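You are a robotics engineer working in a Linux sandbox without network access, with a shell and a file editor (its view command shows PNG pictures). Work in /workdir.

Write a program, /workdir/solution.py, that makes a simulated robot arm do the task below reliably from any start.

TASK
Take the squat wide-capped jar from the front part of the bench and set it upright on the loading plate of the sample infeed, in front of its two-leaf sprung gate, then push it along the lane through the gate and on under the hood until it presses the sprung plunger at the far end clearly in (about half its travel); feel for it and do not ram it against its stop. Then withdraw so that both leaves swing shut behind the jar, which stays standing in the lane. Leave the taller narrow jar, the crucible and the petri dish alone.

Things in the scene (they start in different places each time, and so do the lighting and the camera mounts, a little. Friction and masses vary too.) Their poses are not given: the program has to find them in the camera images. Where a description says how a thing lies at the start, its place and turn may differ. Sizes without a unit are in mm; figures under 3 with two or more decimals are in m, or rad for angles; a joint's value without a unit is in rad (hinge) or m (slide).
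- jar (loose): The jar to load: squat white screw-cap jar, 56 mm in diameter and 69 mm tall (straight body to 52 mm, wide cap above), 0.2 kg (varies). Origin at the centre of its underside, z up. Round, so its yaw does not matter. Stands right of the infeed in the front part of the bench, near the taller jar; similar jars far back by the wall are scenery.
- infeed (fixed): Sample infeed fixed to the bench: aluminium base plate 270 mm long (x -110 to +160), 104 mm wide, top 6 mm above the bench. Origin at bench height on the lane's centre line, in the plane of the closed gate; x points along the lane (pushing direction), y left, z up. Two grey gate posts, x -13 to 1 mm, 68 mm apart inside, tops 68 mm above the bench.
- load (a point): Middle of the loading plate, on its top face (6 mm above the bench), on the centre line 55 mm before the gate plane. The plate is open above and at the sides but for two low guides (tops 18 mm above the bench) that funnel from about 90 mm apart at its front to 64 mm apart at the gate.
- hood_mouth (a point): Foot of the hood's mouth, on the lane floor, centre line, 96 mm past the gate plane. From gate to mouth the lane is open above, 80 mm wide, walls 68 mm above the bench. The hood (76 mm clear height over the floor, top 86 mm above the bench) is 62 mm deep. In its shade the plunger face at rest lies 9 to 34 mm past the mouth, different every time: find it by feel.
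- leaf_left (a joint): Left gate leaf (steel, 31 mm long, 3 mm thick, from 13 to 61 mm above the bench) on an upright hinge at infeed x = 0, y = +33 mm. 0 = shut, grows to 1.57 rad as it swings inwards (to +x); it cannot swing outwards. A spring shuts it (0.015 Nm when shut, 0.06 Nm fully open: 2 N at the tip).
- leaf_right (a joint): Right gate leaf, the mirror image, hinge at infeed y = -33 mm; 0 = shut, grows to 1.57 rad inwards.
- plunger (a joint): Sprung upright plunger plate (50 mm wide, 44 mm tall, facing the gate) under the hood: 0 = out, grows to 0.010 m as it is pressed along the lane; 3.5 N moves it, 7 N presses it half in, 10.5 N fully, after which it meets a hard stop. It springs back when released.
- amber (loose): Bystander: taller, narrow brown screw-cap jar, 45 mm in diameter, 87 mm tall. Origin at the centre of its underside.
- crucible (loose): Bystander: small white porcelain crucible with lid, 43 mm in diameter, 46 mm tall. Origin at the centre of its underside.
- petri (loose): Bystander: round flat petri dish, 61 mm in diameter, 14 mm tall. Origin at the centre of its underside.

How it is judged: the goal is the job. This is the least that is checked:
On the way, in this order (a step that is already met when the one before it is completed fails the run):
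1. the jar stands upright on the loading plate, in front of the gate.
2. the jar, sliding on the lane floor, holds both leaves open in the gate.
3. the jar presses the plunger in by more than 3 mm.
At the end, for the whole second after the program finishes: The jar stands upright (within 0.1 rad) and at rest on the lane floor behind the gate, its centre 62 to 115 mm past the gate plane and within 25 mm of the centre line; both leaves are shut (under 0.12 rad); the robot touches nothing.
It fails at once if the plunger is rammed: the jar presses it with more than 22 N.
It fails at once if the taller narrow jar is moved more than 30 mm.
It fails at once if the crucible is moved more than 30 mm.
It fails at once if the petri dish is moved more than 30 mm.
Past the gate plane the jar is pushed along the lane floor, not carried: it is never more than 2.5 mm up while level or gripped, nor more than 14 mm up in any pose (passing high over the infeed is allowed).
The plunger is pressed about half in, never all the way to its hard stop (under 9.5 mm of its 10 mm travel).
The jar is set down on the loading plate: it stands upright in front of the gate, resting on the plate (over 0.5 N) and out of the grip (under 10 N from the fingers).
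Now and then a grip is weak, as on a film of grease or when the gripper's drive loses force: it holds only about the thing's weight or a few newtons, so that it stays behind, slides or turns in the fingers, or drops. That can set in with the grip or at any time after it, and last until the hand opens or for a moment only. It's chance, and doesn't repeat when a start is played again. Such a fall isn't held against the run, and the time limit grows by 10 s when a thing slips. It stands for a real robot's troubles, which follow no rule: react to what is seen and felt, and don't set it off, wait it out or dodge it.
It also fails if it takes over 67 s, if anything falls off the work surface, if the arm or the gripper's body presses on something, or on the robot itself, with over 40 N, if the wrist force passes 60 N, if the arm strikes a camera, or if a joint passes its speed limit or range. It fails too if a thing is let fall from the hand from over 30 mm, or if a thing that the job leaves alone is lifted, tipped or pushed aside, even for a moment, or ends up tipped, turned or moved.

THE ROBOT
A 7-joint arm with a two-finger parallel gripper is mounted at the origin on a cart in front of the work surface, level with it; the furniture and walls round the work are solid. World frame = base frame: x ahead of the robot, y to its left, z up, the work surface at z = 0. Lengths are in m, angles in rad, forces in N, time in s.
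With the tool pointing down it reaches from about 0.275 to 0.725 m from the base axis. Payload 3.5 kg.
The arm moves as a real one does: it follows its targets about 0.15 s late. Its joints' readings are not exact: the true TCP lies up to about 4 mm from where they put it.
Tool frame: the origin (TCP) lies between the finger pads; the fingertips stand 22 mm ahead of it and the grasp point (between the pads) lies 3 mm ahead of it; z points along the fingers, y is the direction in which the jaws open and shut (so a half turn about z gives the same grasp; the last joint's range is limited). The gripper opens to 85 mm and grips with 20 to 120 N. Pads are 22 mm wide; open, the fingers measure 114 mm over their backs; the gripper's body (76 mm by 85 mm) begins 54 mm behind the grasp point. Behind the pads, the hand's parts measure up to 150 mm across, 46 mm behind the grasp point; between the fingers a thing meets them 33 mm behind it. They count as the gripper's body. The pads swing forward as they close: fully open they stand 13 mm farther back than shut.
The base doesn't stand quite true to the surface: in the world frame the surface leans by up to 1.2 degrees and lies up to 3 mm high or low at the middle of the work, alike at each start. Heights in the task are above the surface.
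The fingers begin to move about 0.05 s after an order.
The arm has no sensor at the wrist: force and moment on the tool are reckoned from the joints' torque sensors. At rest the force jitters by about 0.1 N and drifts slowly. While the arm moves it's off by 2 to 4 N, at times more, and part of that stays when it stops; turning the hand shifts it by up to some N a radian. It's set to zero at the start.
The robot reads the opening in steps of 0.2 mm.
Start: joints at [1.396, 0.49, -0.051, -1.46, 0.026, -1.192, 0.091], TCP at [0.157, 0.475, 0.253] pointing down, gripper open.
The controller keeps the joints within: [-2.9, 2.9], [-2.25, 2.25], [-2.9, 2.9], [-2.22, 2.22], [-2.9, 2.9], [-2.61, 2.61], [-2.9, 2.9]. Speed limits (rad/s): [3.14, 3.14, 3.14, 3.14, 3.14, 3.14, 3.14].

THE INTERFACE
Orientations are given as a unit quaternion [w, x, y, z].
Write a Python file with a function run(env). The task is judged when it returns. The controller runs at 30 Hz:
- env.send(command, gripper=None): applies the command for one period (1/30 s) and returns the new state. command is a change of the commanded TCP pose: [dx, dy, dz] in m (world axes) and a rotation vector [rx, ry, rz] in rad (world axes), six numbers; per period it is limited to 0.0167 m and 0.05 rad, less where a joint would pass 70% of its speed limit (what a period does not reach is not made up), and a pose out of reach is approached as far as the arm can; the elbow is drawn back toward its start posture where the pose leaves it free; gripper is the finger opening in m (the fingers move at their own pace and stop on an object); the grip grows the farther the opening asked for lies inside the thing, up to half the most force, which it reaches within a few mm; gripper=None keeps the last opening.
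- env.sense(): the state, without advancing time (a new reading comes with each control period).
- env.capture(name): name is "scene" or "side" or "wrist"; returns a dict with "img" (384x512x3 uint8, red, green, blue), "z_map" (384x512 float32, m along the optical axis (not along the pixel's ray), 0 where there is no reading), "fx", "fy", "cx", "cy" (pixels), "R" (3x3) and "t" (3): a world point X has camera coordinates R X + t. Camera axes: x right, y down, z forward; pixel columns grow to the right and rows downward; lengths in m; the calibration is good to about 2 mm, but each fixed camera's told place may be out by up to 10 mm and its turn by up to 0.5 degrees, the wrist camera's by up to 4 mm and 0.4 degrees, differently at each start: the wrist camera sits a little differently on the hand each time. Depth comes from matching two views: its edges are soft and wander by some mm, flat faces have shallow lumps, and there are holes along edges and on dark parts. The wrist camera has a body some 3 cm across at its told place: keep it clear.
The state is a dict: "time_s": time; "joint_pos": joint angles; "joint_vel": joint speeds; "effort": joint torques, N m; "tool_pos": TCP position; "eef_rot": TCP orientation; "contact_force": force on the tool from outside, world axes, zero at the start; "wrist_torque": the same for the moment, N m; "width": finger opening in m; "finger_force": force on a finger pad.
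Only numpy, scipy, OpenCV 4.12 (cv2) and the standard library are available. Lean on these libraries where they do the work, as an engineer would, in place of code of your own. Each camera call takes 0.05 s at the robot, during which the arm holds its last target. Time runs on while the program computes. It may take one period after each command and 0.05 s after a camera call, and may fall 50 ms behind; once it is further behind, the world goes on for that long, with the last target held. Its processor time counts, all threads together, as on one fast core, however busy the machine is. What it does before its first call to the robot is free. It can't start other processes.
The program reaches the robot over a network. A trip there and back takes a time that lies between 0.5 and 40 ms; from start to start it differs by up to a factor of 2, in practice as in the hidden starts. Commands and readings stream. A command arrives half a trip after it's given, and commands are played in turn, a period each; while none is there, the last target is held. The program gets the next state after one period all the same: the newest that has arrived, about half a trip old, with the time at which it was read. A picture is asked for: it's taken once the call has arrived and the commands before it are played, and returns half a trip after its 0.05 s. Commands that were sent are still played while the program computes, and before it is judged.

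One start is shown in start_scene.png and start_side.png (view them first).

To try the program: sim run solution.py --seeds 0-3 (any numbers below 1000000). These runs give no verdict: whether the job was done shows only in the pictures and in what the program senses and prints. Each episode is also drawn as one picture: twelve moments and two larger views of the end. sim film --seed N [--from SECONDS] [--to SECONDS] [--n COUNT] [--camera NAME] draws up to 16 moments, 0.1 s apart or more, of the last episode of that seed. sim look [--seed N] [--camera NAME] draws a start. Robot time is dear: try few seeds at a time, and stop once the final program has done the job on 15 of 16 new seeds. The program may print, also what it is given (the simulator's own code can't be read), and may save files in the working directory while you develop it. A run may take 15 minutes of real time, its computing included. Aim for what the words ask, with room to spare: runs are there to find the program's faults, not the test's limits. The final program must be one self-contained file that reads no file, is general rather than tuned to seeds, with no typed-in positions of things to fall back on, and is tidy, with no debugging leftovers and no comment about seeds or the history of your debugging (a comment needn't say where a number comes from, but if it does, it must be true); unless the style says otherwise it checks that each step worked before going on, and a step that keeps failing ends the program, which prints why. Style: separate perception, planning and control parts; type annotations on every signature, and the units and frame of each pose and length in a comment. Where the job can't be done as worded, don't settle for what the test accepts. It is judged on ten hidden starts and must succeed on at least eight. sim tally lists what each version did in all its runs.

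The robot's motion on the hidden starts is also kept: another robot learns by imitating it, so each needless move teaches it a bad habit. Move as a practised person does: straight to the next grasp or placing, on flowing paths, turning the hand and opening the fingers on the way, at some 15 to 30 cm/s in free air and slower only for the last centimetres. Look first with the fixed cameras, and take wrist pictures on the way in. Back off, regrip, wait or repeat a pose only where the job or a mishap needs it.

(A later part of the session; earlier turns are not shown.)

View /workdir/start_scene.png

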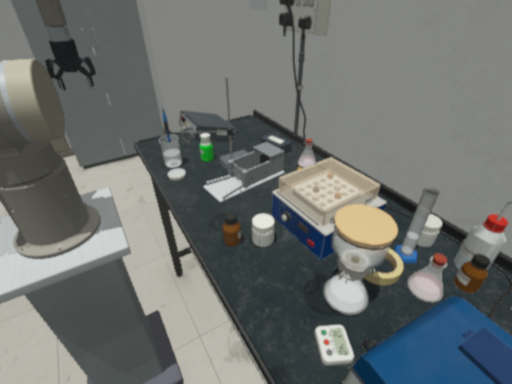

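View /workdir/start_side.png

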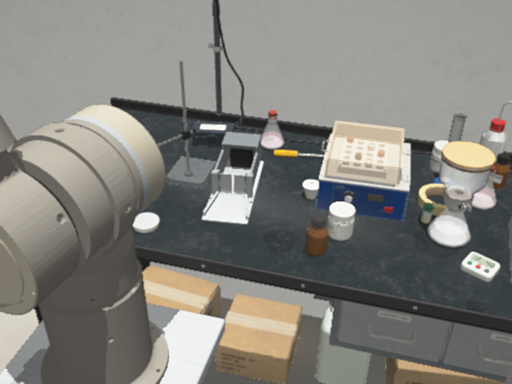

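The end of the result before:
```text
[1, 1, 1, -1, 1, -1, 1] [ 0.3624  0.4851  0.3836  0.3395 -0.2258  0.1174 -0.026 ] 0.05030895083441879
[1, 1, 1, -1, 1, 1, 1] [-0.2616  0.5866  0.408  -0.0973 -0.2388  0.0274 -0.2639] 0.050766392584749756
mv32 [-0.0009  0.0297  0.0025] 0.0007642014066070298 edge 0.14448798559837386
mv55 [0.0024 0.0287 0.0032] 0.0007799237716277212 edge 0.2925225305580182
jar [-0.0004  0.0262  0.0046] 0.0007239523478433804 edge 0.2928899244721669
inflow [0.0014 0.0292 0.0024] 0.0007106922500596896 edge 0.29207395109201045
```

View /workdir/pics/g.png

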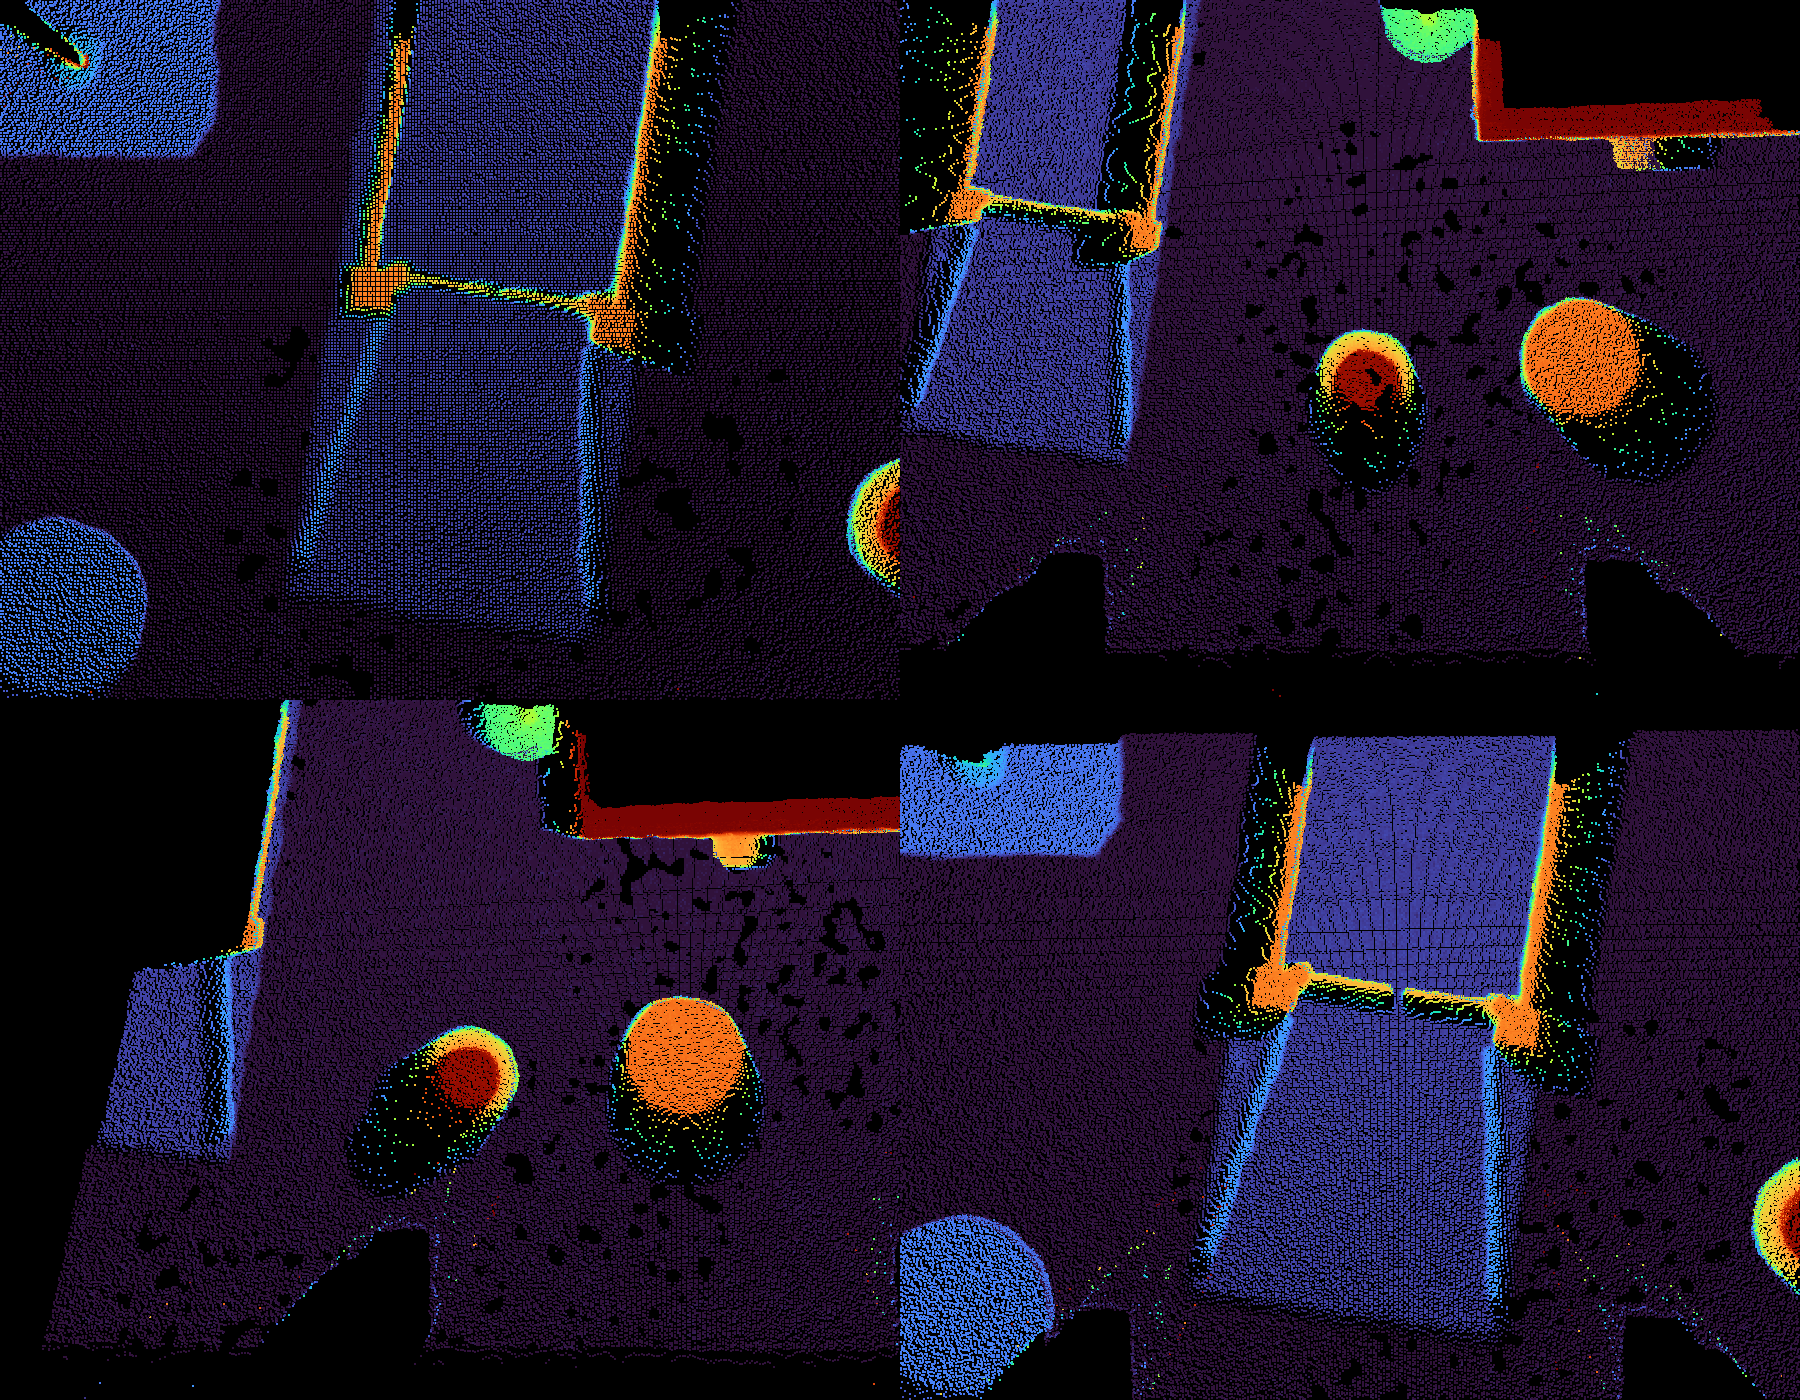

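```bash
cd /workdir; cat > solution.py <<'E'
"""Load the squat jar into the sample infeed and push it home against the plunger.

Lengths are in m, angles in rad, forces in N, times in s.  The frames are:
  world   the robot's base frame.
  bench   the world frame levelled on the bench top: z is the height above it.
  infeed  the bench frame moved to the middle of the gate, x along the lane.
  hand    origin at the TCP, x towards the wrist camera, z back along the fingers
          (so up when the fingers point down), y along the jaws.
A hand pose is [x, y, z, yaw, tilt]: the TCP in the bench frame, the heading of
the hand's x axis, and how far the fingers swing from straight down towards it.
"""
from __future__ import annotations

from dataclasses import dataclass
from typing import Any, Callable

import cv2
import numpy as np
from scipy.optimize import least_squares
from scipy.spatial.transform import Rotation

Array = np.ndarray
Record = dict[str, Any]  # a state or a picture, as the robot returns it

# Jar (m).
JAR_RADIUS = 0.028
JAR_HEIGHT = 0.069
CAP_RADIUS = 0.0265  # of its flat top

# Infeed (m, infeed frame).
FLOOR_Z = 0.006
LOAD_X = -0.055
FIRST_TOUCH_X = 0.077  # range of the jar's centre on meeting the plunger
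LAST_TOUCH_X = 0.102
INFEED_BOXES = np.array([  # left half; x, y and z ranges
    [[-0.013, 0.001], [0.034, 0.048], [0.006, 0.068]],  # post
    [[-0.0015, 0.0015], [0.000, 0.034], [0.013, 0.061]],  # shut leaf
    [[0.001, 0.158], [0.040, 0.044], [0.006, 0.068]],  # wall
    [[0.096, 0.158], [0.040, 0.044], [0.068, 0.086]],  # hood side
    [[0.096, 0.158], [-0.044, 0.044], [0.082, 0.086]],  # hood roof
])
PLUNGER_PRELOAD = 3.5  # N
PLUNGER_RATE = 700.0  # N/m
PRESS_DEPTH = 0.005  # m, half the plunger's travel

# Robot.
PERIOD = 1 / 30  # s
REACH = (0.30, 0.70)  # m from the base axis, world frame
OPEN = 0.085  # m between the pads
PAD_HALF_WIDTH = 0.011  # m, hand x
TIP_LENGTH = 0.022  # m from the TCP to the shut fingertips
FLIP = Rotation.from_euler("x", np.pi)  # between the hand frame and the tool frame

# How the job is done.
GRIP_Z = 0.046  # m, TCP above the jar's underside
HOVER_Z = 0.115  # m, bench frame: the open fingers clear both jars
LOOK_Z = 0.17  # m, bench frame: the wrist camera overlooks the jar's surroundings
CARRY_Z = 0.030  # m, bench frame: the jar's underside clears the guides
PUSH_Z = 0.054  # m, bench frame: tips low on the jar, knuckles above the posts
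PUSH_TILT = 0.12  # rad: only the fingertips meet the jar
PUSH_OPENING = 0.008  # m: the two pad edges keep the round jar centred
PUSH_REACH = JAR_RADIUS + PAD_HALF_WIDTH + TIP_LENGTH * PUSH_TILT  # m, TCP to jar centre
GRIP_OPENING = 2 * JAR_RADIUS - 0.012  # m
RELEASE_OPENING = 2 * JAR_RADIUS + 0.016  # m
FREE_SPEED = 0.28  # m/s
CARRY_SPEED = 0.22  # m/s
PUSH_SPEED = 0.09  # m/s
FEEL_SPEED = 0.014  # m/s
ACCELERATION = 0.7  # m/s^2
ATTEMPTS = 4


class StepFailed(Exception):
    """A step of the job cannot be completed; the message says why."""


# ======================================================================
# Perception
# ======================================================================

CELL = 0.004  # m, top-down grids
GRID_ORIGIN = np.array([0.2, -0.7])  # m, bench frame
GRID_SHAPE = (160, 280)


@dataclass
class View:
    """One depth picture as points."""
    points: Array  # (n, 3) m, bench frame
    pale: Array  # (n,) white or light grey
    solid: Array  # (n,) on a surface: no blurred depth edge, no part of the hand
    plane: Array  # bench top in the world frame: z = plane . (x, y, 1), m


@dataclass
class Infeed:
    """Where the infeed stands."""
    origin: Array  # (2,) m, bench frame
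    yaw: float  # rad, bench frame

    def axes(self) -> Array:
        """Rows are the infeed's x and y axes in the bench frame."""
        c, s = np.cos(self.yaw), np.sin(self.yaw)
        return np.array([[c, s], [-s, c]])

    def local(self, points: Array) -> Array:
        """Bench frame to infeed frame (m); columns after x and y are kept."""
        out = np.array(points, dtype=float)
        out[..., :2] = (out[..., :2] - self.origin) @ self.axes().T
        return out

    def pose(self, x: float, y: float, z: float, tilt: float = 0.0) -> Array:
        """Hand pose (bench frame) facing along the lane at x, y, z (m, infeed frame)."""
        return np.r_[self.origin + np.array([x, y]) @ self.axes(), z, self.yaw, tilt]


@dataclass
class Jar:
    """The jar as seen by its cap, in the frame of the points it was fitted to."""
    top: Array  # (3,) m, centre of the cap
    axis: Array  # (3,) unit vector from the underside to the cap

    @property
    def lean(self) -> float:
        """Angle from upright (rad)."""
        return float(np.arccos(min(self.axis[2], 1.0)))

    def at(self, height: float) -> Array:
        """Point (m) on the axis at `height` (m) above the underside."""
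        return self.top - (JAR_HEIGHT - height) * self.axis


def tool_rotation(state: Record) -> Rotation:
    """Orientation of the tool in the world frame."""
    return Rotation.from_quat(np.roll(state["eef_rot"], -1))


def levelling(plane: Array) -> tuple[Rotation, Array]:
    """Rotation and origin (m) of the bench frame in the world frame."""
    return Rotation.from_rotvec([plane[1], -plane[0], 0.0]), np.array([0.0, 0.0, plane[2]])


def camera_points(picture: Record, stride: int) -> tuple[Array, Array, Array]:
    """Points (m, camera frame) of every `stride`-th pixel, with pale and off-edge flags."""
    depth = picture["z_map"]
    square = np.ones((3, 3), np.uint8)
    jump = cv2.dilate(depth, square) - cv2.erode(np.where(depth > 0, depth, np.float32(9)), square)
    rows, cols = (stride * i for i in np.nonzero(depth[::stride, ::stride] > 0))
    z = depth[rows, cols].astype(float)
    points = np.column_stack([(cols - picture["cx"]) / picture["fx"] * z,
                              (rows - picture["cy"]) / picture["fy"] * z, z])
    hsv = cv2.cvtColor(picture["img"], cv2.COLOR_RGB2HSV)[rows, cols]
    return points, (hsv[:, 1] < 70) & (hsv[:, 2] > 70), jump[rows, cols] < 7 * z / picture["fx"]


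def fit_bench(points: Array) -> Array:
    """Plane z = plane . (x, y, 1) of the bench top under `points` (m, world frame)."""
    points = points[(np.abs(points[:, 2]) < 0.04) & (points[:, 0] > 0.25) & (points[:, 0] < 0.75)
                    & (np.abs(points[:, 1]) < 0.6)]
    if len(points) < 200:
        raise StepFailed("the bench top is not in view")
    points = points[::1 + len(points) // 3000]
    design = np.c_[points[:, :2], np.ones(len(points))]
    near = np.ones(len(points), bool)
    for band in (0.012, 0.006, 0.004, 0.003, 0.002, 0.002):
        plane = np.linalg.lstsq(design[near], points[near, 2], rcond=None)[0]
        near = np.abs(design @ plane - points[:, 2]) < band
    return plane


def make_view(picture: Record, points: Array, pale: Array, solid: Array,
              plane: Array | None = None) -> View:
    """Level `points` (m, camera frame) on `plane`, or on the bench top they show."""
    world = Rotation.from_matrix(picture["R"]).apply(points - picture["t"], inverse=True)
    if plane is None:
        plane = fit_bench(world[solid])
    rotation, origin = levelling(plane)
    return View(rotation.apply(world - origin, inverse=True), pale, solid, plane)


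def fixed_view(picture: Record) -> View:
    """The bench as a fixed camera shows it."""
    return make_view(picture, *camera_points(picture, 1))


class WristCamera:
    """Reads wrist pictures, with the camera's place corrected by the sight of the pads."""

    def __init__(self, picture: Record, state: Record) -> None:
        """`picture` and `state` are taken at rest with the fingers fully open."""
        camera = Rotation.from_matrix(picture["R"]).inv()
        hand = tool_rotation(state) * FLIP
        self.rotation = hand.inv() * camera  # camera in the hand frame
        self.origin = hand.inv().apply(-camera.apply(picture["t"]) - state["tool_pos"])  # m
        x, y, z = self._in_hand(camera_points(picture, 1)[0]).T
        pads = (z > 0.005) & (z < 0.022) & (np.abs(x) < 0.02) & (np.abs(np.abs(y) - OPEN / 2) < 0.012)
        faces = [pads & (np.abs(x) < 0.004) & (side * y > 0) for side in (1, -1)]
        error = np.zeros(3)  # m, hand frame
        if min(face.sum() for face in faces) > 20:
            error[1] = np.mean([np.median(y[face]) for face in faces])
            edges = pads & (np.abs(np.abs(y - error[1]) - OPEN / 2 - 0.003) < 0.0015)
            error[0] = np.median(x[edges]) - PAD_HALF_WIDTH
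        self.shift = self.rotation.inv().apply(-error)  # m, camera frame

    def _in_hand(self, points: Array) -> Array:
        """Camera frame to hand frame (m)."""
        return self.rotation.apply(points) + self.origin

    def view(self, picture: Record, plane: Array | None = None) -> View:
        """The bench as the wrist camera shows it."""
        points, pale, solid = camera_points(picture, 2)
        points += self.shift
        x, y, z = self._in_hand(points).T
        own = (np.abs(x) < 0.045) & (np.abs(y) < 0.10) & (z > -0.045)
        return make_view(picture, points, pale, solid & ~own, plane)

    def held_jar(self, picture: Record) -> Jar | None:
        """The jar between or just under the fingers (hand frame), if it is there."""
        points, pale, _ = camera_points(picture, 4)
        points = self._in_hand(points[pale] + self.shift)
        x, y, z = points.T
        return fit_cap(points[(np.abs(x) < 0.045) & (np.abs(y) < 0.026) & (z > -0.03) & (z < 0.04)])


def cells(points: Array) -> tuple[Array, Array]:
    """Grid rows and columns of `points` (m, bench frame), clipped to the grid."""
    index = np.rint((points[..., :2] - GRID_ORIGIN) / CELL).astype(int)
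    return np.clip(index[..., 0], 0, GRID_SHAPE[0] - 1), np.clip(index[..., 1], 0, GRID_SHAPE[1] - 1)


def occupancy(points: Array) -> Array:
    """Top-down grid that is 1 where there are `points` (m, bench frame)."""
    grid = np.zeros(GRID_SHAPE, np.float32)
    grid[cells(points)] = 1.0
    return grid


def cell_centres() -> Array:
    """Centres (m, bench frame) of all grid cells, shape GRID_SHAPE + (2,)."""
    return GRID_ORIGIN + CELL * np.moveaxis(np.indices(GRID_SHAPE), 0, -1)


def kernel_offsets(radius: float) -> Array:
    """Offsets (m) of the cells of a square filter kernel that spans +-`radius` (m)."""
    half = round(radius / CELL)
    return CELL * (np.moveaxis(np.indices((2 * half + 1,) * 2), 0, -1) - half)


def correlate(grid: Array, kernel: Array) -> Array:
    """Score of `kernel` centred on every cell of `grid`."""
    return cv2.filter2D(grid, -1, kernel.astype(np.float32), borderType=cv2.BORDER_CONSTANT)


def search_infeed(view: View) -> Infeed:
    """Best top-down match of the infeed's walls, hood and open plate anywhere in reach."""
    points = view.points[view.solid]
    z = points[:, 2]
    walls = occupancy(points[(z > 0.03) & (z < 0.074)])
    roofs = occupancy(points[(z > 0.078) & (z < 0.094)])
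    plates = occupancy(points[(np.abs(z - FLOOR_Z) < 0.01) & view.pale[view.solid]])
    tall = occupancy(points[z > 0.10])
    centres, offsets = cell_centres(), kernel_offsets(0.17)
    beyond = np.linalg.norm(centres, axis=-1) > REACH[1]
    best_score, best = -np.inf, None
    for yaw in np.arange(-0.8, 0.81, 0.08):
        x, y = np.moveaxis(Infeed(np.zeros(2), yaw).local(offsets), -1, 0)
        y = np.abs(y)
        around = (x > -0.12) & (x < 0.165) & (y < 0.065)
        wall = (x > -0.015) & (x < 0.16) & (y < 0.05) & ((y > 0.034) | (x < 0.007))
        roof = (x > 0.092) & (x < 0.16) & (y < 0.047)
        plate = (x > -0.11) & (x < -0.015) & (y < 0.052)
        score = (correlate(walls, 2.0 * wall - (around & ~wall & ~roof))
                 + correlate(roofs, 2.0 * roof - around) + correlate(plates, 0.5 * plate)
                 - correlate(tall, 2.0 * around))
        score[beyond] = -np.inf
        if score.max() > best_score:
            best_score = score.max()
            best = Infeed(centres[np.unravel_index(score.argmax(), GRID_SHAPE)], yaw)
    return best


def infeed_distance(points: Array) -> Array:
    """Signed distance (m) of `points` (m, infeed frame) from the infeed's upper parts."""
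    folded = np.column_stack([points[:, 0], np.abs(points[:, 1]), points[:, 2]])[:, None]
    gap = np.maximum(INFEED_BOXES[..., 0] - folded, folded - INFEED_BOXES[..., 1])
    outside = np.sqrt((np.maximum(gap, 0) ** 2).sum(axis=2))
    return (outside + np.minimum(gap.max(axis=2), 0)).min(axis=1)


def fit_infeed(view: View, guess: Infeed, noise: float) -> Infeed | None:
    """Fit the infeed near `guess` to a view with `noise` (m); None if it is not there."""
    raised = view.points[(view.points[:, 2] > 0.052) & (view.points[:, 2] < 0.095)]
    pose = np.r_[guess.origin, guess.yaw]
    for margin, scale in ((0.025, 0.006), (0.007, noise)):
        x, y, _ = Infeed(pose[:2], pose[2]).local(raised).T
        points = raised[(x > -0.013 - margin) & (x < 0.15) & (np.abs(y) < 0.048 + margin)]
        if len(points) < 80:
            return None
        points = points[::1 + len(points) // 400]
        fit = least_squares(lambda p: infeed_distance(Infeed(p[:2], p[2]).local(points)), pose,
                            loss="cauchy", f_scale=scale, x_scale=[1, 1, 15], max_nfev=10, ftol=1e-3)
        pose = fit.x
    return Infeed(pose[:2], pose[2]) if np.mean(np.abs(fit.fun) < 2 * noise) > 0.6 else None


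def search_jar(view: View, infeed: Infeed) -> Array | None:
    """Place (m, bench frame) of the free-standing pale disc of the jar's size and height."""
    points, pale = view.points[view.solid], view.pale[view.solid]
    z = points[:, 2]
    radius = np.linalg.norm(kernel_offsets(0.048), axis=-1)
    disc, ring = radius < JAR_RADIUS, (radius > JAR_RADIUS + 0.008) & (radius < 0.048)
    score = (correlate(occupancy(points[pale & (z > 0.060) & (z < 0.088)]), 1.0 * disc - ring)
             - correlate(occupancy(points[(z > 0.095) | (z < 0.015)]), 1.0 * disc)) / disc.sum()
    centres = cell_centres()
    x, y = np.moveaxis(infeed.local(centres), -1, 0)
    score[(np.linalg.norm(centres, axis=-1) > REACH[1]) | (y > 0.08) | ((x > 0) & (y > -0.06))] = 0
    return centres[np.unravel_index(score.argmax(), GRID_SHAPE)] if score.max() > 0.3 else None


def fit_cap(points: Array, noise: float = 0.0015) -> Jar | None:
    """The flat round cap among `points` (m, z up) with `noise` (m); None if there is none."""
    if len(points) < 40:
        return None
    a, b, c = points[np.random.default_rng(0).integers(len(points), size=(3, 80))]
    normals = np.cross(b - a, c - a)
    normals /= np.linalg.norm(normals, axis=1, keepdims=True) + 1e-12
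    on_plane = np.abs(np.einsum("pk,nk->pn", normals, points) - (normals * a).sum(1)[:, None]) < noise
    cap = points[on_plane[np.argmax(on_plane.sum(1) * (np.abs(normals[:, 2]) > 0.8))]]
    middle = cap.mean(axis=0)
    axes = np.linalg.eigh(np.cov(cap.T))[1].T  # the normal, then two axes in the plane
    hull = cv2.convexHull(((cap - middle) @ axes[1:].T).astype(np.float32))[:, 0]
    if abs(axes[0, 2]) < 0.8 or cv2.contourArea(hull) < 0.25 * np.pi * CAP_RADIUS ** 2:
        return None
    fit = least_squares(lambda p: np.linalg.norm(hull - p, axis=1) - CAP_RADIUS, np.zeros(2),
                        loss="soft_l1", f_scale=noise, max_nfev=15)
    if np.median(np.abs(fit.fun)) > 2 * noise:
        return None
    return Jar(middle + fit.x @ axes[1:], axes[0] * np.sign(axes[0, 2]))


def fit_jar(view: View, guess: Array, noise: float = 0.0015) -> Jar | None:
    """The standing jar (bench frame) near `guess` (m, bench frame), if it is there."""
    z = view.points[:, 2]
    points = view.points[view.pale & (z > 0.060) & (z < 0.095)]
    points = points[np.linalg.norm(points[:, :2] - guess[:2], axis=1) < JAR_RADIUS + 0.012]
    return fit_cap(points[::1 + len(points) // 1000], noise)


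def find_jar(view: View, infeed: Infeed, noise: float = 0.0015) -> Jar | None:
    """The standing jar (bench frame), wherever it is in the view."""
    place = search_jar(view, infeed)
    return None if place is None else fit_jar(view, place, noise)


def obstacle_points(view: View, jar: Array) -> Array:
    """Points (m, bench frame) of all that stands on the bench but the jar at `jar` (m)."""
    points = view.points[view.solid & (view.points[:, 2] > 0.011) & (view.points[:, 2] < 0.35)]
    return points[np.linalg.norm(points[:, :2] - jar[:2], axis=1) > JAR_RADIUS + 0.012]


def bench_edge(view: View) -> float:
    """x (m, bench frame) of the bench's front edge."""
    x, _, z = view.points[view.solid].T
    return float(np.percentile(x[(np.abs(z) < 0.004) & (x > 0.25)], 0.3))


def leaves_shut(view: View, infeed: Infeed) -> bool:
    """Whether the inner half of each leaf is seen in the gate plane."""
    x, y, z = infeed.local(view.points[view.points[:, 2] > 0.045]).T
    for side in (1, -1):
        leaf = (z < 0.064) & (side * y > 0.002) & (side * y < 0.026) & (x > -0.01) & (x < 0.034)
        tip = leaf & (side * y < 0.016)
        if tip.sum() < 5 or np.median(x[tip]) > 0.004:
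            return False
    return True


def plunger_touch(travel: Array, force: Array) -> float | None:
    """Where (m, as `travel`) the pushing `force` (N) took on the plunger's step and ramp.

    The force also carries friction and the torque sensors' offset, so the spring's
    law is fitted on top of an unknown level and must beat a level alone clearly.
    """
    starts = travel[8:-2]
    if len(starts) == 0:
        return None
    depth = travel - starts[:, None]
    spring = np.where(depth > 0, PLUNGER_PRELOAD + PLUNGER_RATE * depth, 0.0)
    misfit = np.var(force - spring, axis=1) * len(force)
    best = int(np.argmin(misfit))
    clear = np.var(force) * len(force) - misfit[best] > 4 * PLUNGER_PRELOAD ** 2
    return float(starts[best]) if clear else None


# ======================================================================
# Planning
# ======================================================================

POSE_WEIGHTS = np.array([1.0, 1.0, 1.0, 0.22, 0.22])  # m of path per unit of each pose entry


class Obstacles:
    """Horizontal distance to whatever stands higher than a given level."""

    LEVELS = np.arange(0.01, 0.25, 0.01)  # m, bench frame

    def __init__(self, points: Array) -> None:
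        """`points` are in m, bench frame."""
        heights = np.zeros(GRID_SHAPE)
        np.maximum.at(heights, cells(points), points[:, 2])
        self.distance = CELL * np.array([
            cv2.distanceTransform((heights <= level).astype(np.uint8), cv2.DIST_L2, 5)
            for level in self.LEVELS])

    def clearance(self, poses: Array, discs: Array) -> Array:
        """Side room (m) of upright `discs` carried by the hand, at each of `poses`.

        A disc is [x, y, lowest z, radius] in m, hand frame.
        """
        c, s = np.cos(poses[:, 3:4]), np.sin(poses[:, 3:4])
        x, y, z, radius = discs.T
        centres = np.stack([poses[:, 0:1] + c * x - s * y, poses[:, 1:2] + s * x + c * y], axis=-1)
        level = np.searchsorted(self.LEVELS, poses[:, 2:3] + z - 0.005) - 1
        return (self.distance[(np.maximum(level, 0), *cells(centres))] - radius).min(axis=1)


def hand_discs(opening: float) -> Array:
    """The hand's outline at `opening` (m), as discs for Obstacles.clearance."""
    sides = [[0.0, side * (opening / 2 + out), z, radius] for side in (1, -1)
             for out, z, radius in ((0.005, -TIP_LENGTH, 0.012), (0.020, 0.028, 0.016))]
    return np.array(sides + [[0.0, 0.0, 0.050, 0.048], [0.073, -0.005, 0.098, 0.024]])


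def path_length(path: Array) -> Array:
    """Length (m) of a path of hand poses up to each of them, turning included."""
    return np.r_[0.0, np.cumsum(np.linalg.norm(np.diff(path, axis=0) * POSE_WEIGHTS, axis=1))]


def resample(path: Array, along: Array, at: Array) -> Array:
    """The poses of `path`, which lie at `along`, interpolated at `at`."""
    return np.column_stack([np.interp(at, along, column) for column in path.T])


def rounded(waypoints: list[Array], radii: list[float], spacing: float = 0.002) -> Array:
    """Hand poses every `spacing` (m) along `waypoints`, corners cut within `radii` (m)."""
    corners = np.array(waypoints)
    legs = np.maximum(np.diff(path_length(corners)), 1e-9)
    wanted = np.r_[0.0, radii, 0.0]
    share = np.minimum(1 / legs, 1 / np.maximum(wanted[:-1] + wanted[1:], 1e-9))
    u = np.linspace(0, 1, 40)[:, None]
    pieces = [corners[:1]]
    for i in range(1, len(corners) - 1):
        before = (corners[i - 1] - corners[i]) * wanted[i] * share[i - 1]
        after = (corners[i + 1] - corners[i]) * wanted[i] * share[i]
        pieces.append(corners[i] + (1 - u) ** 2 * before + u ** 2 * after)
    path = np.vstack(pieces + [corners[-1:]])
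    along = path_length(path)
    return resample(path, along, np.linspace(0, along[-1], 3 + int(along[-1] / spacing)))


def timed(path: Array, speed: float | Array, last: float = 0.0, last_speed: float = 0.0,
          end_speed: float = 0.0) -> Array:
    """One hand pose per period along `path`, from rest to `end_speed` (m/s).

    `speed` (m/s) is the limit, and `last_speed` that over the `last` stretch (m).
    """
    along = path_length(path)
    if along[-1] < 1e-5:
        return path[-1:]
    stride = along[-1] / (len(path) - 1)
    bend = np.linalg.norm(np.diff(path[:, :3], 2, axis=0), axis=1) / stride ** 2
    limit = np.minimum(speed, np.sqrt(ACCELERATION / np.maximum(np.pad(bend, 1), 1e-6)))
    limit = np.where(along > along[-1] - last, np.minimum(limit, last_speed), limit) ** 2
    limit[[0, -1]] = 0.0, end_speed ** 2
    gain = 2 * ACCELERATION * along
    limit = np.minimum(np.minimum.accumulate(limit - gain) + gain,
                       np.minimum.accumulate((limit + gain)[::-1])[::-1] - gain)
    speeds = np.sqrt(np.maximum(limit, 0.0))
    times = np.r_[0.0, np.cumsum(2 * np.diff(along) / (speeds[1:] + speeds[:-1]))]
    return resample(path, times, np.linspace(0, times[-1], 1 + int(np.ceil(times[-1] / PERIOD)))[1:])


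def retarget(poses: Array, goal: Array, steps: int) -> Array:
    """`poses` eased over within `steps` periods so that they end at the hand pose `goal`."""
    u = np.minimum(np.arange(1, len(poses) + 1) / max(min(steps, len(poses)), 1), 1.0)[:, None]
    return poses + u * u * (3 - 2 * u) * (goal - poses[-1])


def crowding(clearance: Array) -> Array:
    """Cost of `clearance` (m): 0 with room to spare, 1 on touching."""
    return np.maximum(1 - clearance / 0.025, 0.0) ** 3


def plan_grasp(jar: Jar, obstacles: Obstacles, lane_yaw: float, wanted_yaw: float) -> Array:
    """Hand pose (bench frame) on the jar, turned from `wanted_yaw` (rad) only to gain room."""
    yaws = lane_yaw + np.linspace(-np.pi / 2, np.pi / 2, 37)
    poses = np.array([np.r_[jar.at(GRIP_Z), yaw, 0.0] for yaw in yaws])
    room = obstacles.clearance(poses, hand_discs(OPEN))
    cost = 12 * crowding(room) + np.abs(yaws - wanted_yaw)
    if jar.lean > 0.12:  # jaws that close along the lean stand the jar up
        cost += 4 * np.abs(np.cos(yaws - np.arctan2(jar.axis[1], jar.axis[0])))
    best = int(np.argmin(cost))
    if room[best] < 0.0:
        raise StepFailed("there is no room for the fingers round the jar")
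    return poses[best]


def plan_approach(start: Array, infeed: Infeed, grasp: Array) -> Array:
    """Timed hand poses from `start` across the loading plate and down round the jar."""
    overlook = infeed.pose(LOAD_X + 0.02, 0.0, start[2])
    overlook[3] = (infeed.yaw + grasp[3]) / 2
    above = raised(grasp, LOOK_Z + 0.02)
    return timed(rounded([start, overlook, above, grasp], [0.15, LOOK_Z + 0.02 - HOVER_Z]),
                 FREE_SPEED, last=0.02, last_speed=0.08)


def raised(pose: Array, z: float) -> Array:
    """The hand pose `pose` moved to the height `z` (m, bench frame)."""
    return np.r_[pose[:2], z, pose[3:]]


def plan_carry(start: Array, goal: Array, hold: float, obstacles: Obstacles, edge_x: float) -> Array:
    """Timed hand poses that take the jar, held `hold` (m) above its underside, to `goal`.

    A low way round an obstacle is preferred to a high one over it, as long as it
    is roomy and stays behind the bench's edge at `edge_x` (m, bench frame).
    """
    discs = np.vstack([hand_discs(2 * JAR_RADIUS), [0.0, 0.0, -hold, JAR_RADIUS]])
    heading = goal[:2] - start[:2]
    across = np.r_[-heading[1], heading[0], 0, 0, 0] / max(np.linalg.norm(heading), 1e-6)

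    def route(rise: float, share: float, swerve: float, spacing: float) -> Array:
        """Path `rise` (m) above the lowest, `swerve` (m) aside at `share` of the way."""
        z = max(CARRY_Z + rise, start[2] - hold + 0.015) + hold
        first, last = raised(start, z), raised(goal, z)
        via = first + share * (last - first) + swerve * across
        corner = 0.02 + rise / 2
        return rounded([start, first, via, last, goal], [corner, 0.10, corner], spacing)

    def cost(option: tuple[float, float, float]) -> float:
        """Length (m) of a route plus its penalties."""
        path = route(*option, 0.008)
        length = path_length(path)[-1]
        unsafe = path[:, 0].min() < min(edge_x + 0.035, start[0]) or np.hypot(*path.T[:2]).min() < REACH[0]
        return length * (1 + 30 * crowding(obstacles.clearance(path, discs)).mean()) + 3 * option[0] + unsafe

    options = [(rise, 0.5, 0.0) for rise in (0.0, 0.04, 0.08, 0.10, 0.13)]
    options += [(0.0, share, side * swerve) for share in (0.15, 0.4, 0.6, 0.85) for side in (1, -1)
                for swerve in (0.02, 0.04, 0.06, 0.08, 0.10, 0.125, 0.15)]
    path = route(*min(options, key=cost), 0.002)
    if obstacles.clearance(path[10:-10], discs).min() < -0.003:
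        raise StepFailed("there is no clear way from the jar to the loading plate")
    return timed(path, CARRY_SPEED, last=0.012, last_speed=0.04)


def push_pose(infeed: Infeed, x: float, y: float = 0.0) -> Array:
    """Hand pose (bench frame) whose tips touch a jar centred at x, y (m, infeed frame)."""
    return infeed.pose(x - PUSH_REACH, y, PUSH_Z, PUSH_TILT)


# ======================================================================
# Control
# ======================================================================

class Arm:
    """Streams hand poses (bench frame) to the robot and reports what it feels."""

    def __init__(self, env: Any) -> None:
        self.env = env
        self.state: Record = env.sense()
        self.plane = np.zeros(3)  # bench top in use, as View.plane
        self.seen_plane = np.zeros(3)  # the latest estimate, eased in while moving
        self.opening = OPEN  # m, as ordered
        self.synchronise()

    def synchronise(self) -> None:
        """Take the pose at which the arm rests as its target."""
        self.sent_position = np.array(self.state["tool_pos"])  # m, world frame
        self.sent_rotation = tool_rotation(self.state)  # world frame
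        self.target = self.pose()  # hand pose, bench frame

    def synchronise_height(self) -> None:
        """The same for the height alone, which shows no lag during a level move."""
        self.sent_position[2] += self.pose()[2] - self.target[2]

    def pose(self) -> Array:
        """The measured hand pose (bench frame)."""
        rotation, origin = levelling(self.plane)
        yaw, pitch, _ = (rotation.inv() * tool_rotation(self.state) * FLIP).as_euler("ZYX")
        return np.r_[rotation.inv().apply(self.state["tool_pos"] - origin), yaw, -pitch]

    def force(self) -> Array:
        """Force (N, world frame) on the hand, with the torque sensors' offset in it."""
        return np.array(self.state["contact_force"])

    def capture(self, camera: str) -> Record:
        """Take a picture."""
        picture = self.env.capture(camera)
        self.state = self.env.sense()
        return picture

    def step(self, pose: Array) -> None:
        """Order the hand pose `pose` and the present opening for one period."""
        self.plane += 0.2 * (self.seen_plane - self.plane)
        level, origin = levelling(self.plane)
        position = level.apply(pose[:3]) + origin
        rotation = level * Rotation.from_euler("ZY", [pose[3], -pose[4]]) * FLIP
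        move = position - self.sent_position
        turn = (rotation * self.sent_rotation.inv()).as_rotvec()
        move /= max(1.0, np.linalg.norm(move) / 0.016)
        turn /= max(1.0, np.linalg.norm(turn) / 0.049)
        self.state = self.env.send(np.r_[move, turn], self.opening)
        self.sent_position += move
        self.sent_rotation = Rotation.from_rotvec(turn) * self.sent_rotation
        self.target = np.array(pose)

    def follow(self, poses: Array, force_limit: float = 18.0,
               watch: Callable[[], bool] | None = None) -> bool:
        """Play one hand pose per period; False if cut short by a bump (N) or by `watch`."""
        unloaded = self.force()
        for pose in poses:
            self.step(pose)
            if np.linalg.norm(self.force() - unloaded) > force_limit:
                self.step(self.pose())
                return False
            if watch is not None and not watch():
                return False
        return True

    def move(self, waypoints: list[Array], radius: float = 0.03, speed: float = FREE_SPEED) -> bool:
        """Go from rest through `waypoints`, cutting corners by `radius` (m), at `speed` (m/s)."""
        path = rounded([self.target] + waypoints, [radius] * (len(waypoints) - 1))
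        return self.follow(timed(path, speed))

    def hold(self, done: Callable[[], bool], timeout: float) -> bool:
        """Keep the target until `done`; False if `timeout` (s) passes first."""
        deadline = self.state["time_s"] + timeout
        while not done():
            if self.state["time_s"] > deadline:
                return False
            self.step(self.target)
        return True

    def settle(self) -> None:
        """Let the arm catch up with its target."""
        self.hold(lambda: np.abs(self.state["joint_vel"]).max() < 0.012, 0.6)

    def open(self, opening: float) -> None:
        """Open the fingers towards `opening` (m) until they are clear of the jar."""
        self.opening = opening
        if not self.hold(lambda: self.state["width"] > 2 * JAR_RADIUS + 0.006, 1.0):
            raise StepFailed("the fingers do not open")

    def grips_jar(self) -> bool:
        """Whether the fingers are held apart by something of the jar's width."""
        return abs(self.state["width"] - 2 * JAR_RADIUS) < 0.006


# ======================================================================
# The job
# ======================================================================

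class Job:
    """The steps of the job, each checked before the next."""

    def __init__(self, env: Any) -> None:
        self.arm = Arm(env)
        self.camera = WristCamera(self.arm.capture("wrist"), self.arm.state)
        self.survey()

    def survey(self) -> None:
        """Find the infeed, the jar and the obstacles with a fixed camera."""
        for name in ("side", "scene"):
            view = fixed_view(self.arm.capture(name))
            infeed = fit_infeed(view, search_infeed(view), 0.003)
            jar = find_jar(view, infeed, 0.003) if infeed else None
            if jar:
                self.infeed, self.jar = infeed, Jar(jar.top, np.array([0.0, 0.0, 1.0]))
                self.clutter = obstacle_points(view, jar.top)  # m, bench frame
                self.edge_x = bench_edge(view)  # m, bench frame
                self.arm.seen_plane = view.plane
                return
        raise StepFailed("neither fixed camera shows both the infeed and the jar")

    def look(self) -> View:
        """Take a wrist picture and level the arm's moves on the bench top it shows."""
        view = self.camera.view(self.arm.capture("wrist"))
        self.arm.seen_plane = view.plane
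        return view

    def approach(self) -> bool:
        """Bring the open fingers round the jar, refining infeed and jar on the way."""
        arm = self.arm
        grasp = plan_grasp(self.jar, Obstacles(self.clutter), self.infeed.yaw, self.infeed.yaw)
        poses = plan_approach(arm.target, self.infeed, grasp)
        first = int(np.argmax(self.infeed.local(poses)[:, 1] < 0.03))
        second = int(np.argmax(poses[:, 2] < LOOK_Z - 0.015))
        if not arm.follow(poses[:first]):
            raise StepFailed("the hand met something on its way to the bench")
        arm.synchronise_height()
        view = self.look()
        arm.follow(poses[first:first + 1])
        infeed = fit_infeed(view, self.infeed, 0.0015)
        if infeed is None:
            raise StepFailed("the wrist camera does not confirm the infeed")
        shift = np.r_[infeed.origin - self.infeed.origin, 0.0]  # m, the fixed camera's error
        self.infeed, self.jar.top = infeed, self.jar.top + shift
        self.clutter = np.vstack([self.clutter + shift, obstacle_points(view, self.jar.top)])
        self.edge_x += shift[0]
        poses = retarget(poses[first + 1:], grasp + np.r_[shift, 0, 0], second - first)
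        if not arm.follow(poses[:second - first]):
            raise StepFailed("the hand met something on its way to the jar")
        view = self.look()
        jar = fit_jar(view, self.jar.top)
        if jar is None:
            return False
        arm.follow(poses[second - first:][:1])
        self.jar = jar
        self.clutter = np.vstack([self.clutter, obstacle_points(view, jar.top)])
        self.obstacles = Obstacles(self.clutter)
        grasp = plan_grasp(jar, self.obstacles, infeed.yaw, grasp[3])
        return arm.follow(retarget(poses[second - first + 1:], grasp, 9), force_limit=12.0)

    def carry(self) -> bool:
        arm = self.arm
        arm.opening = GRIP_OPENING
        arm.step(arm.target)
        start = arm.target
        goal = self.infeed.pose(LOAD_X, 0.0, FLOOR_Z + GRIP_Z)
        poses = plan_carry(start, goal, GRIP_Z, self.obstacles, self.edge_x)
        arm.hold(lambda: arm.state["finger_force"] > 25, 1.0)
        print("grip", arm.state["width"], arm.pose() - arm.target, self.camera.held_jar(arm.capture("wrist")), self.jar)
        arm.follow(poses[:12])
        print("lift", self.camera.held_jar(arm.capture("wrist")))
        arm.follow(poses[12:-14])
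        p = arm.capture("wrist")
        held = self.camera.held_jar(p)
        print("over", held)
        view = self.camera.view(p)
        arm.seen_plane = view.plane
        goal[2] = FLOOR_Z + JAR_HEIGHT - held.top[2] - 0.001
        arm.follow(retarget(poses[-14:], goal, 10), 10.0)
        arm.settle()
        arm.open(RELEASE_OPENING)
        view = self.look()
        self.jar = fit_jar(view, goal)
        new = fit_infeed(view, self.infeed, 0.0015)
        print("placed", self.infeed, new, self.infeed.local(self.jar.top), self.jar.lean, arm.pose() - arm.target)
        return True

    def push(self) -> None:
        arm = self.arm
        x, y, _ = self.infeed.local(self.jar.top)
        arm.move([push_pose(self.infeed, x - 0.008, y)])
        arm.opening = PUSH_OPENING
        arm.hold(lambda: arm.state["width"] < 0.012, 1.0)
        path = rounded([arm.target, push_pose(self.infeed, -0.025), push_pose(self.infeed, 0.058)], [0.01])
        arm.follow(timed(path, PUSH_SPEED, end_speed=FEEL_SPEED))
        xs, fs, touch, x = [], [], None, 0.058
        while x < LAST_TOUCH_X + 0.01:
            x += FEEL_SPEED * PERIOD
            if touch is not None and x > touch + PRESS_DEPTH:
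                break
            arm.step(push_pose(self.infeed, x))
            xs.append(self.infeed.local(arm.pose())[0] + PUSH_REACH)
            fs.append(-arm.force()[:2] @ self.infeed.axes()[0])
            touch = plunger_touch(np.array(xs), np.array(fs))
        for _ in range(15):
            arm.step(arm.target)
        print("touch", touch, x, self.infeed.local(arm.pose())[0] + PUSH_REACH)
        arm.capture("wrist")
        arm.move([push_pose(self.infeed, x - 0.009)], speed=0.03)
        arm.settle()
        arm.capture("wrist")
        arm.move([raised(arm.target, 0.13), self.infeed.pose(-0.02, 0, 0.15)])
        arm.settle()
        view = self.look()
        jar = fit_jar(view, self.infeed.pose(touch, 0, 0))
        print("end", jar and (self.infeed.local(jar.top), jar.lean), leaves_shut(view, self.infeed))


def run(env: Any) -> None:
    cv2.setNumThreads(1)
    job = Job(env)
    print(job.camera.rotation.apply(job.camera.shift), job.infeed, job.jar)
    job.approach()
    job.carry()
    job.push()
E
cat > dev/t1.py <<'E'
import sys,pickle,glob,time;sys.path.insert(0,'.')
from solution import *
np.set_printoptions(precision=4,suppress=True,linewidth=200)
cv2.setNumThreads(1)
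def draw(cl,poses=None,g=None):
    H=np.zeros(GRID_SHAPE);np.maximum.at(H,cells(cl),cl[:,2])
    im=cv2.resize(cv2.applyColorMap(np.clip(H/.15*255,0,255).astype(np.uint8),cv2.COLORMAP_TURBO),None,fx=4,fy=4,interpolation=0)
    px=lambda p:(int((p[1]-GRID_ORIGIN[1])*1000+2),int((p[0]-GRID_ORIGIN[0])*1000+2))
    if poses is not None:
        for p in poses: cv2.circle(im,px(p),1,(255,255,255) if p[2]<.09 else (0,0,255),-1)
        for p in poses[::6]: cv2.circle(im,px(p),28,(160,160,160),1)
    if g is not None:
        c,s=np.cos(g[3]),np.sin(g[3])
        for x,y,z,r in hand_discs(OPEN): cv2.circle(im,px([g[0]+c*x-s*y,g[1]+s*x+c*y]),int(r*1000),(0,255,255),1)
    return im[::-1,::-1][170:600,300:1020]
if __name__=='__main__':
  ims=[]
  for f in sorted(glob.glob('data/p_*')):
    d=pickle.load(open(f,'rb'))
    w=WristCamera(d['wrist'],d['state']);print('shift',w.rotation.apply(w.shift)*1000)
    for n in('scene','side'):
        t=time.process_time();v=fixed_view(d[n]);t1=time.process_time();g=search_infeed(v);t2=time.process_time();i=fit_infeed(v,g,.003);t3=time.process_time()
        j=find_jar(v,i or g,.003);t4=time.process_time()
        print(n,v.plane,g.origin,round(g.yaw,2),i,j and (j.top,round(j.lean,2)),round(bench_edge(v),3),np.diff([t,t1,t2,t3,t4]))
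    cl=obstacle_points(v,j.top);t=time.process_time();o=Obstacles(cl);j.axis=np.array([0,0,1.]);g=plan_grasp(j,o,i.yaw,i.yaw);t1=time.process_time()
    P=plan_carry(g,i.pose(LOAD_X,0,FLOOR_Z+GRIP_Z),GRIP_Z,o,bench_edge(v));print(g,len(P),t1-t,time.process_time()-t1)
    ims.append(draw(cl,P,g))
  cv2.imwrite('pics/g.png',np.vstack([np.hstack(ims[k:k+2]) for k in(0,2,4)]))
  log,caps=pickle.load(open(sorted(glob.glob('data/q_*'))[-1],'rb'))
  v=fixed_view(caps[1][2]);i=fit_infeed(v,search_infeed(v),.003);print(i,find_jar(v,i,.003))
  for tag,n,c,a,b in caps:
    if tag=='inflow' and n=='wrist': w=WristCamera(c,b);print(w.rotation.apply(w.shift))
  for tag,n,c,a,b in caps:
    if n=='wrist':
        t=time.process_time();v=w.view(c);t1=time.process_time();k=fit_infeed(v,i,.0015);t2=time.process_time();j=find_jar(v,i);print(tag,k,j,k and leaves_shut(v,k),np.diff([t,t1,t2,time.process_time()]))
E
python3 dev/t1.py
```

View /workdir/pics/g.png

```text
shift [3.8401 1.3588 0.    ]
scene [-0.0045  0.0273  0.0057] [ 0.504 -0.06 ] -0.08 Infeed(origin=array([ 0.5079, -0.0567]), yaw=np.float64(-0.14680147364788682)) None 0.288 [0.2103 0.8804 0.0503 0.0525]
side [0.0047 0.0251 0.0025] [ 0.524 -0.052] -0.16 Infeed(origin=array([ 0.5246, -0.0529]), yaw=np.float64(-0.0992525825938926)) (array([ 0.4654, -0.2806,  0.0667]), 0.08) 0.299 [0.1299 0.7757 0.0233 0.0295]
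[ 0.4654 -0.2806  0.0437 -0.7974  0.    ] 68 0.017014598999999464 0.03937388100000039
shift [ 3.2293  2.2208 -0.    ]
scene [-0.0106  0.0267  0.0149] [ 0.492 -0.068] -0.16 Infeed(origin=array([ 0.4968, -0.0668]), yaw=np.float64(-0.1574391654891255)) None 0.29 [0.156  0.7122 0.0323 0.0271]
side [-0.0054  0.0228 -0.0063] [ 0.492 -0.06 ] -0.16 Infeed(origin=array([ 0.4924, -0.0604]), yaw=np.float64(-0.1611808286803391)) (array([ 0.4168, -0.2979,  0.0661]), 0.13) 0.284 [0.0751 0.7088 0.0147 0.0321]
[ 0.4168 -0.2979  0.0431 -0.423   0.    ] 75 0.018344322999999996 0.041783581999999875
shift [ 2.7066 -1.7751  0.    ]
scene [-0.0039  0.0249  0.0035] [ 0.48  -0.116] 0.16 Infeed(origin=array([ 0.4837, -0.1122]), yaw=np.float64(0.14003206118479908)) (array([ 0.4506, -0.4645,  0.0687]), 0.04) 0.297 [0.1141 0.7112 0.0241 0.0325]
side [-0.0033  0.019  -0.0044] [ 0.48 -0.12] 0.16 Infeed(origin=array([ 0.4816, -0.1166]), yaw=np.float64(0.13915718083923795)) (array([ 0.448 , -0.4697,  0.0659]), 0.14) 0.291 [0.0635 0.684  0.018  0.0291]
Traceback (most recent call last):
  File "/workdir/dev/t1.py", line 26, in <module>
    P=plan_carry(g,i.pose(LOAD_X,0,FLOOR_Z+GRIP_Z),GRIP_Z,o,bench_edge(v));print(g,len(P),t1-t,time.process_time()-t1)
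  File "/workdir/solution.py", line 552, in plan_carry
    raise StepFailed("there is no clear way from the jar to the loading plate")
solution.StepFailed: there is no clear way from the jar to the loading plate
```

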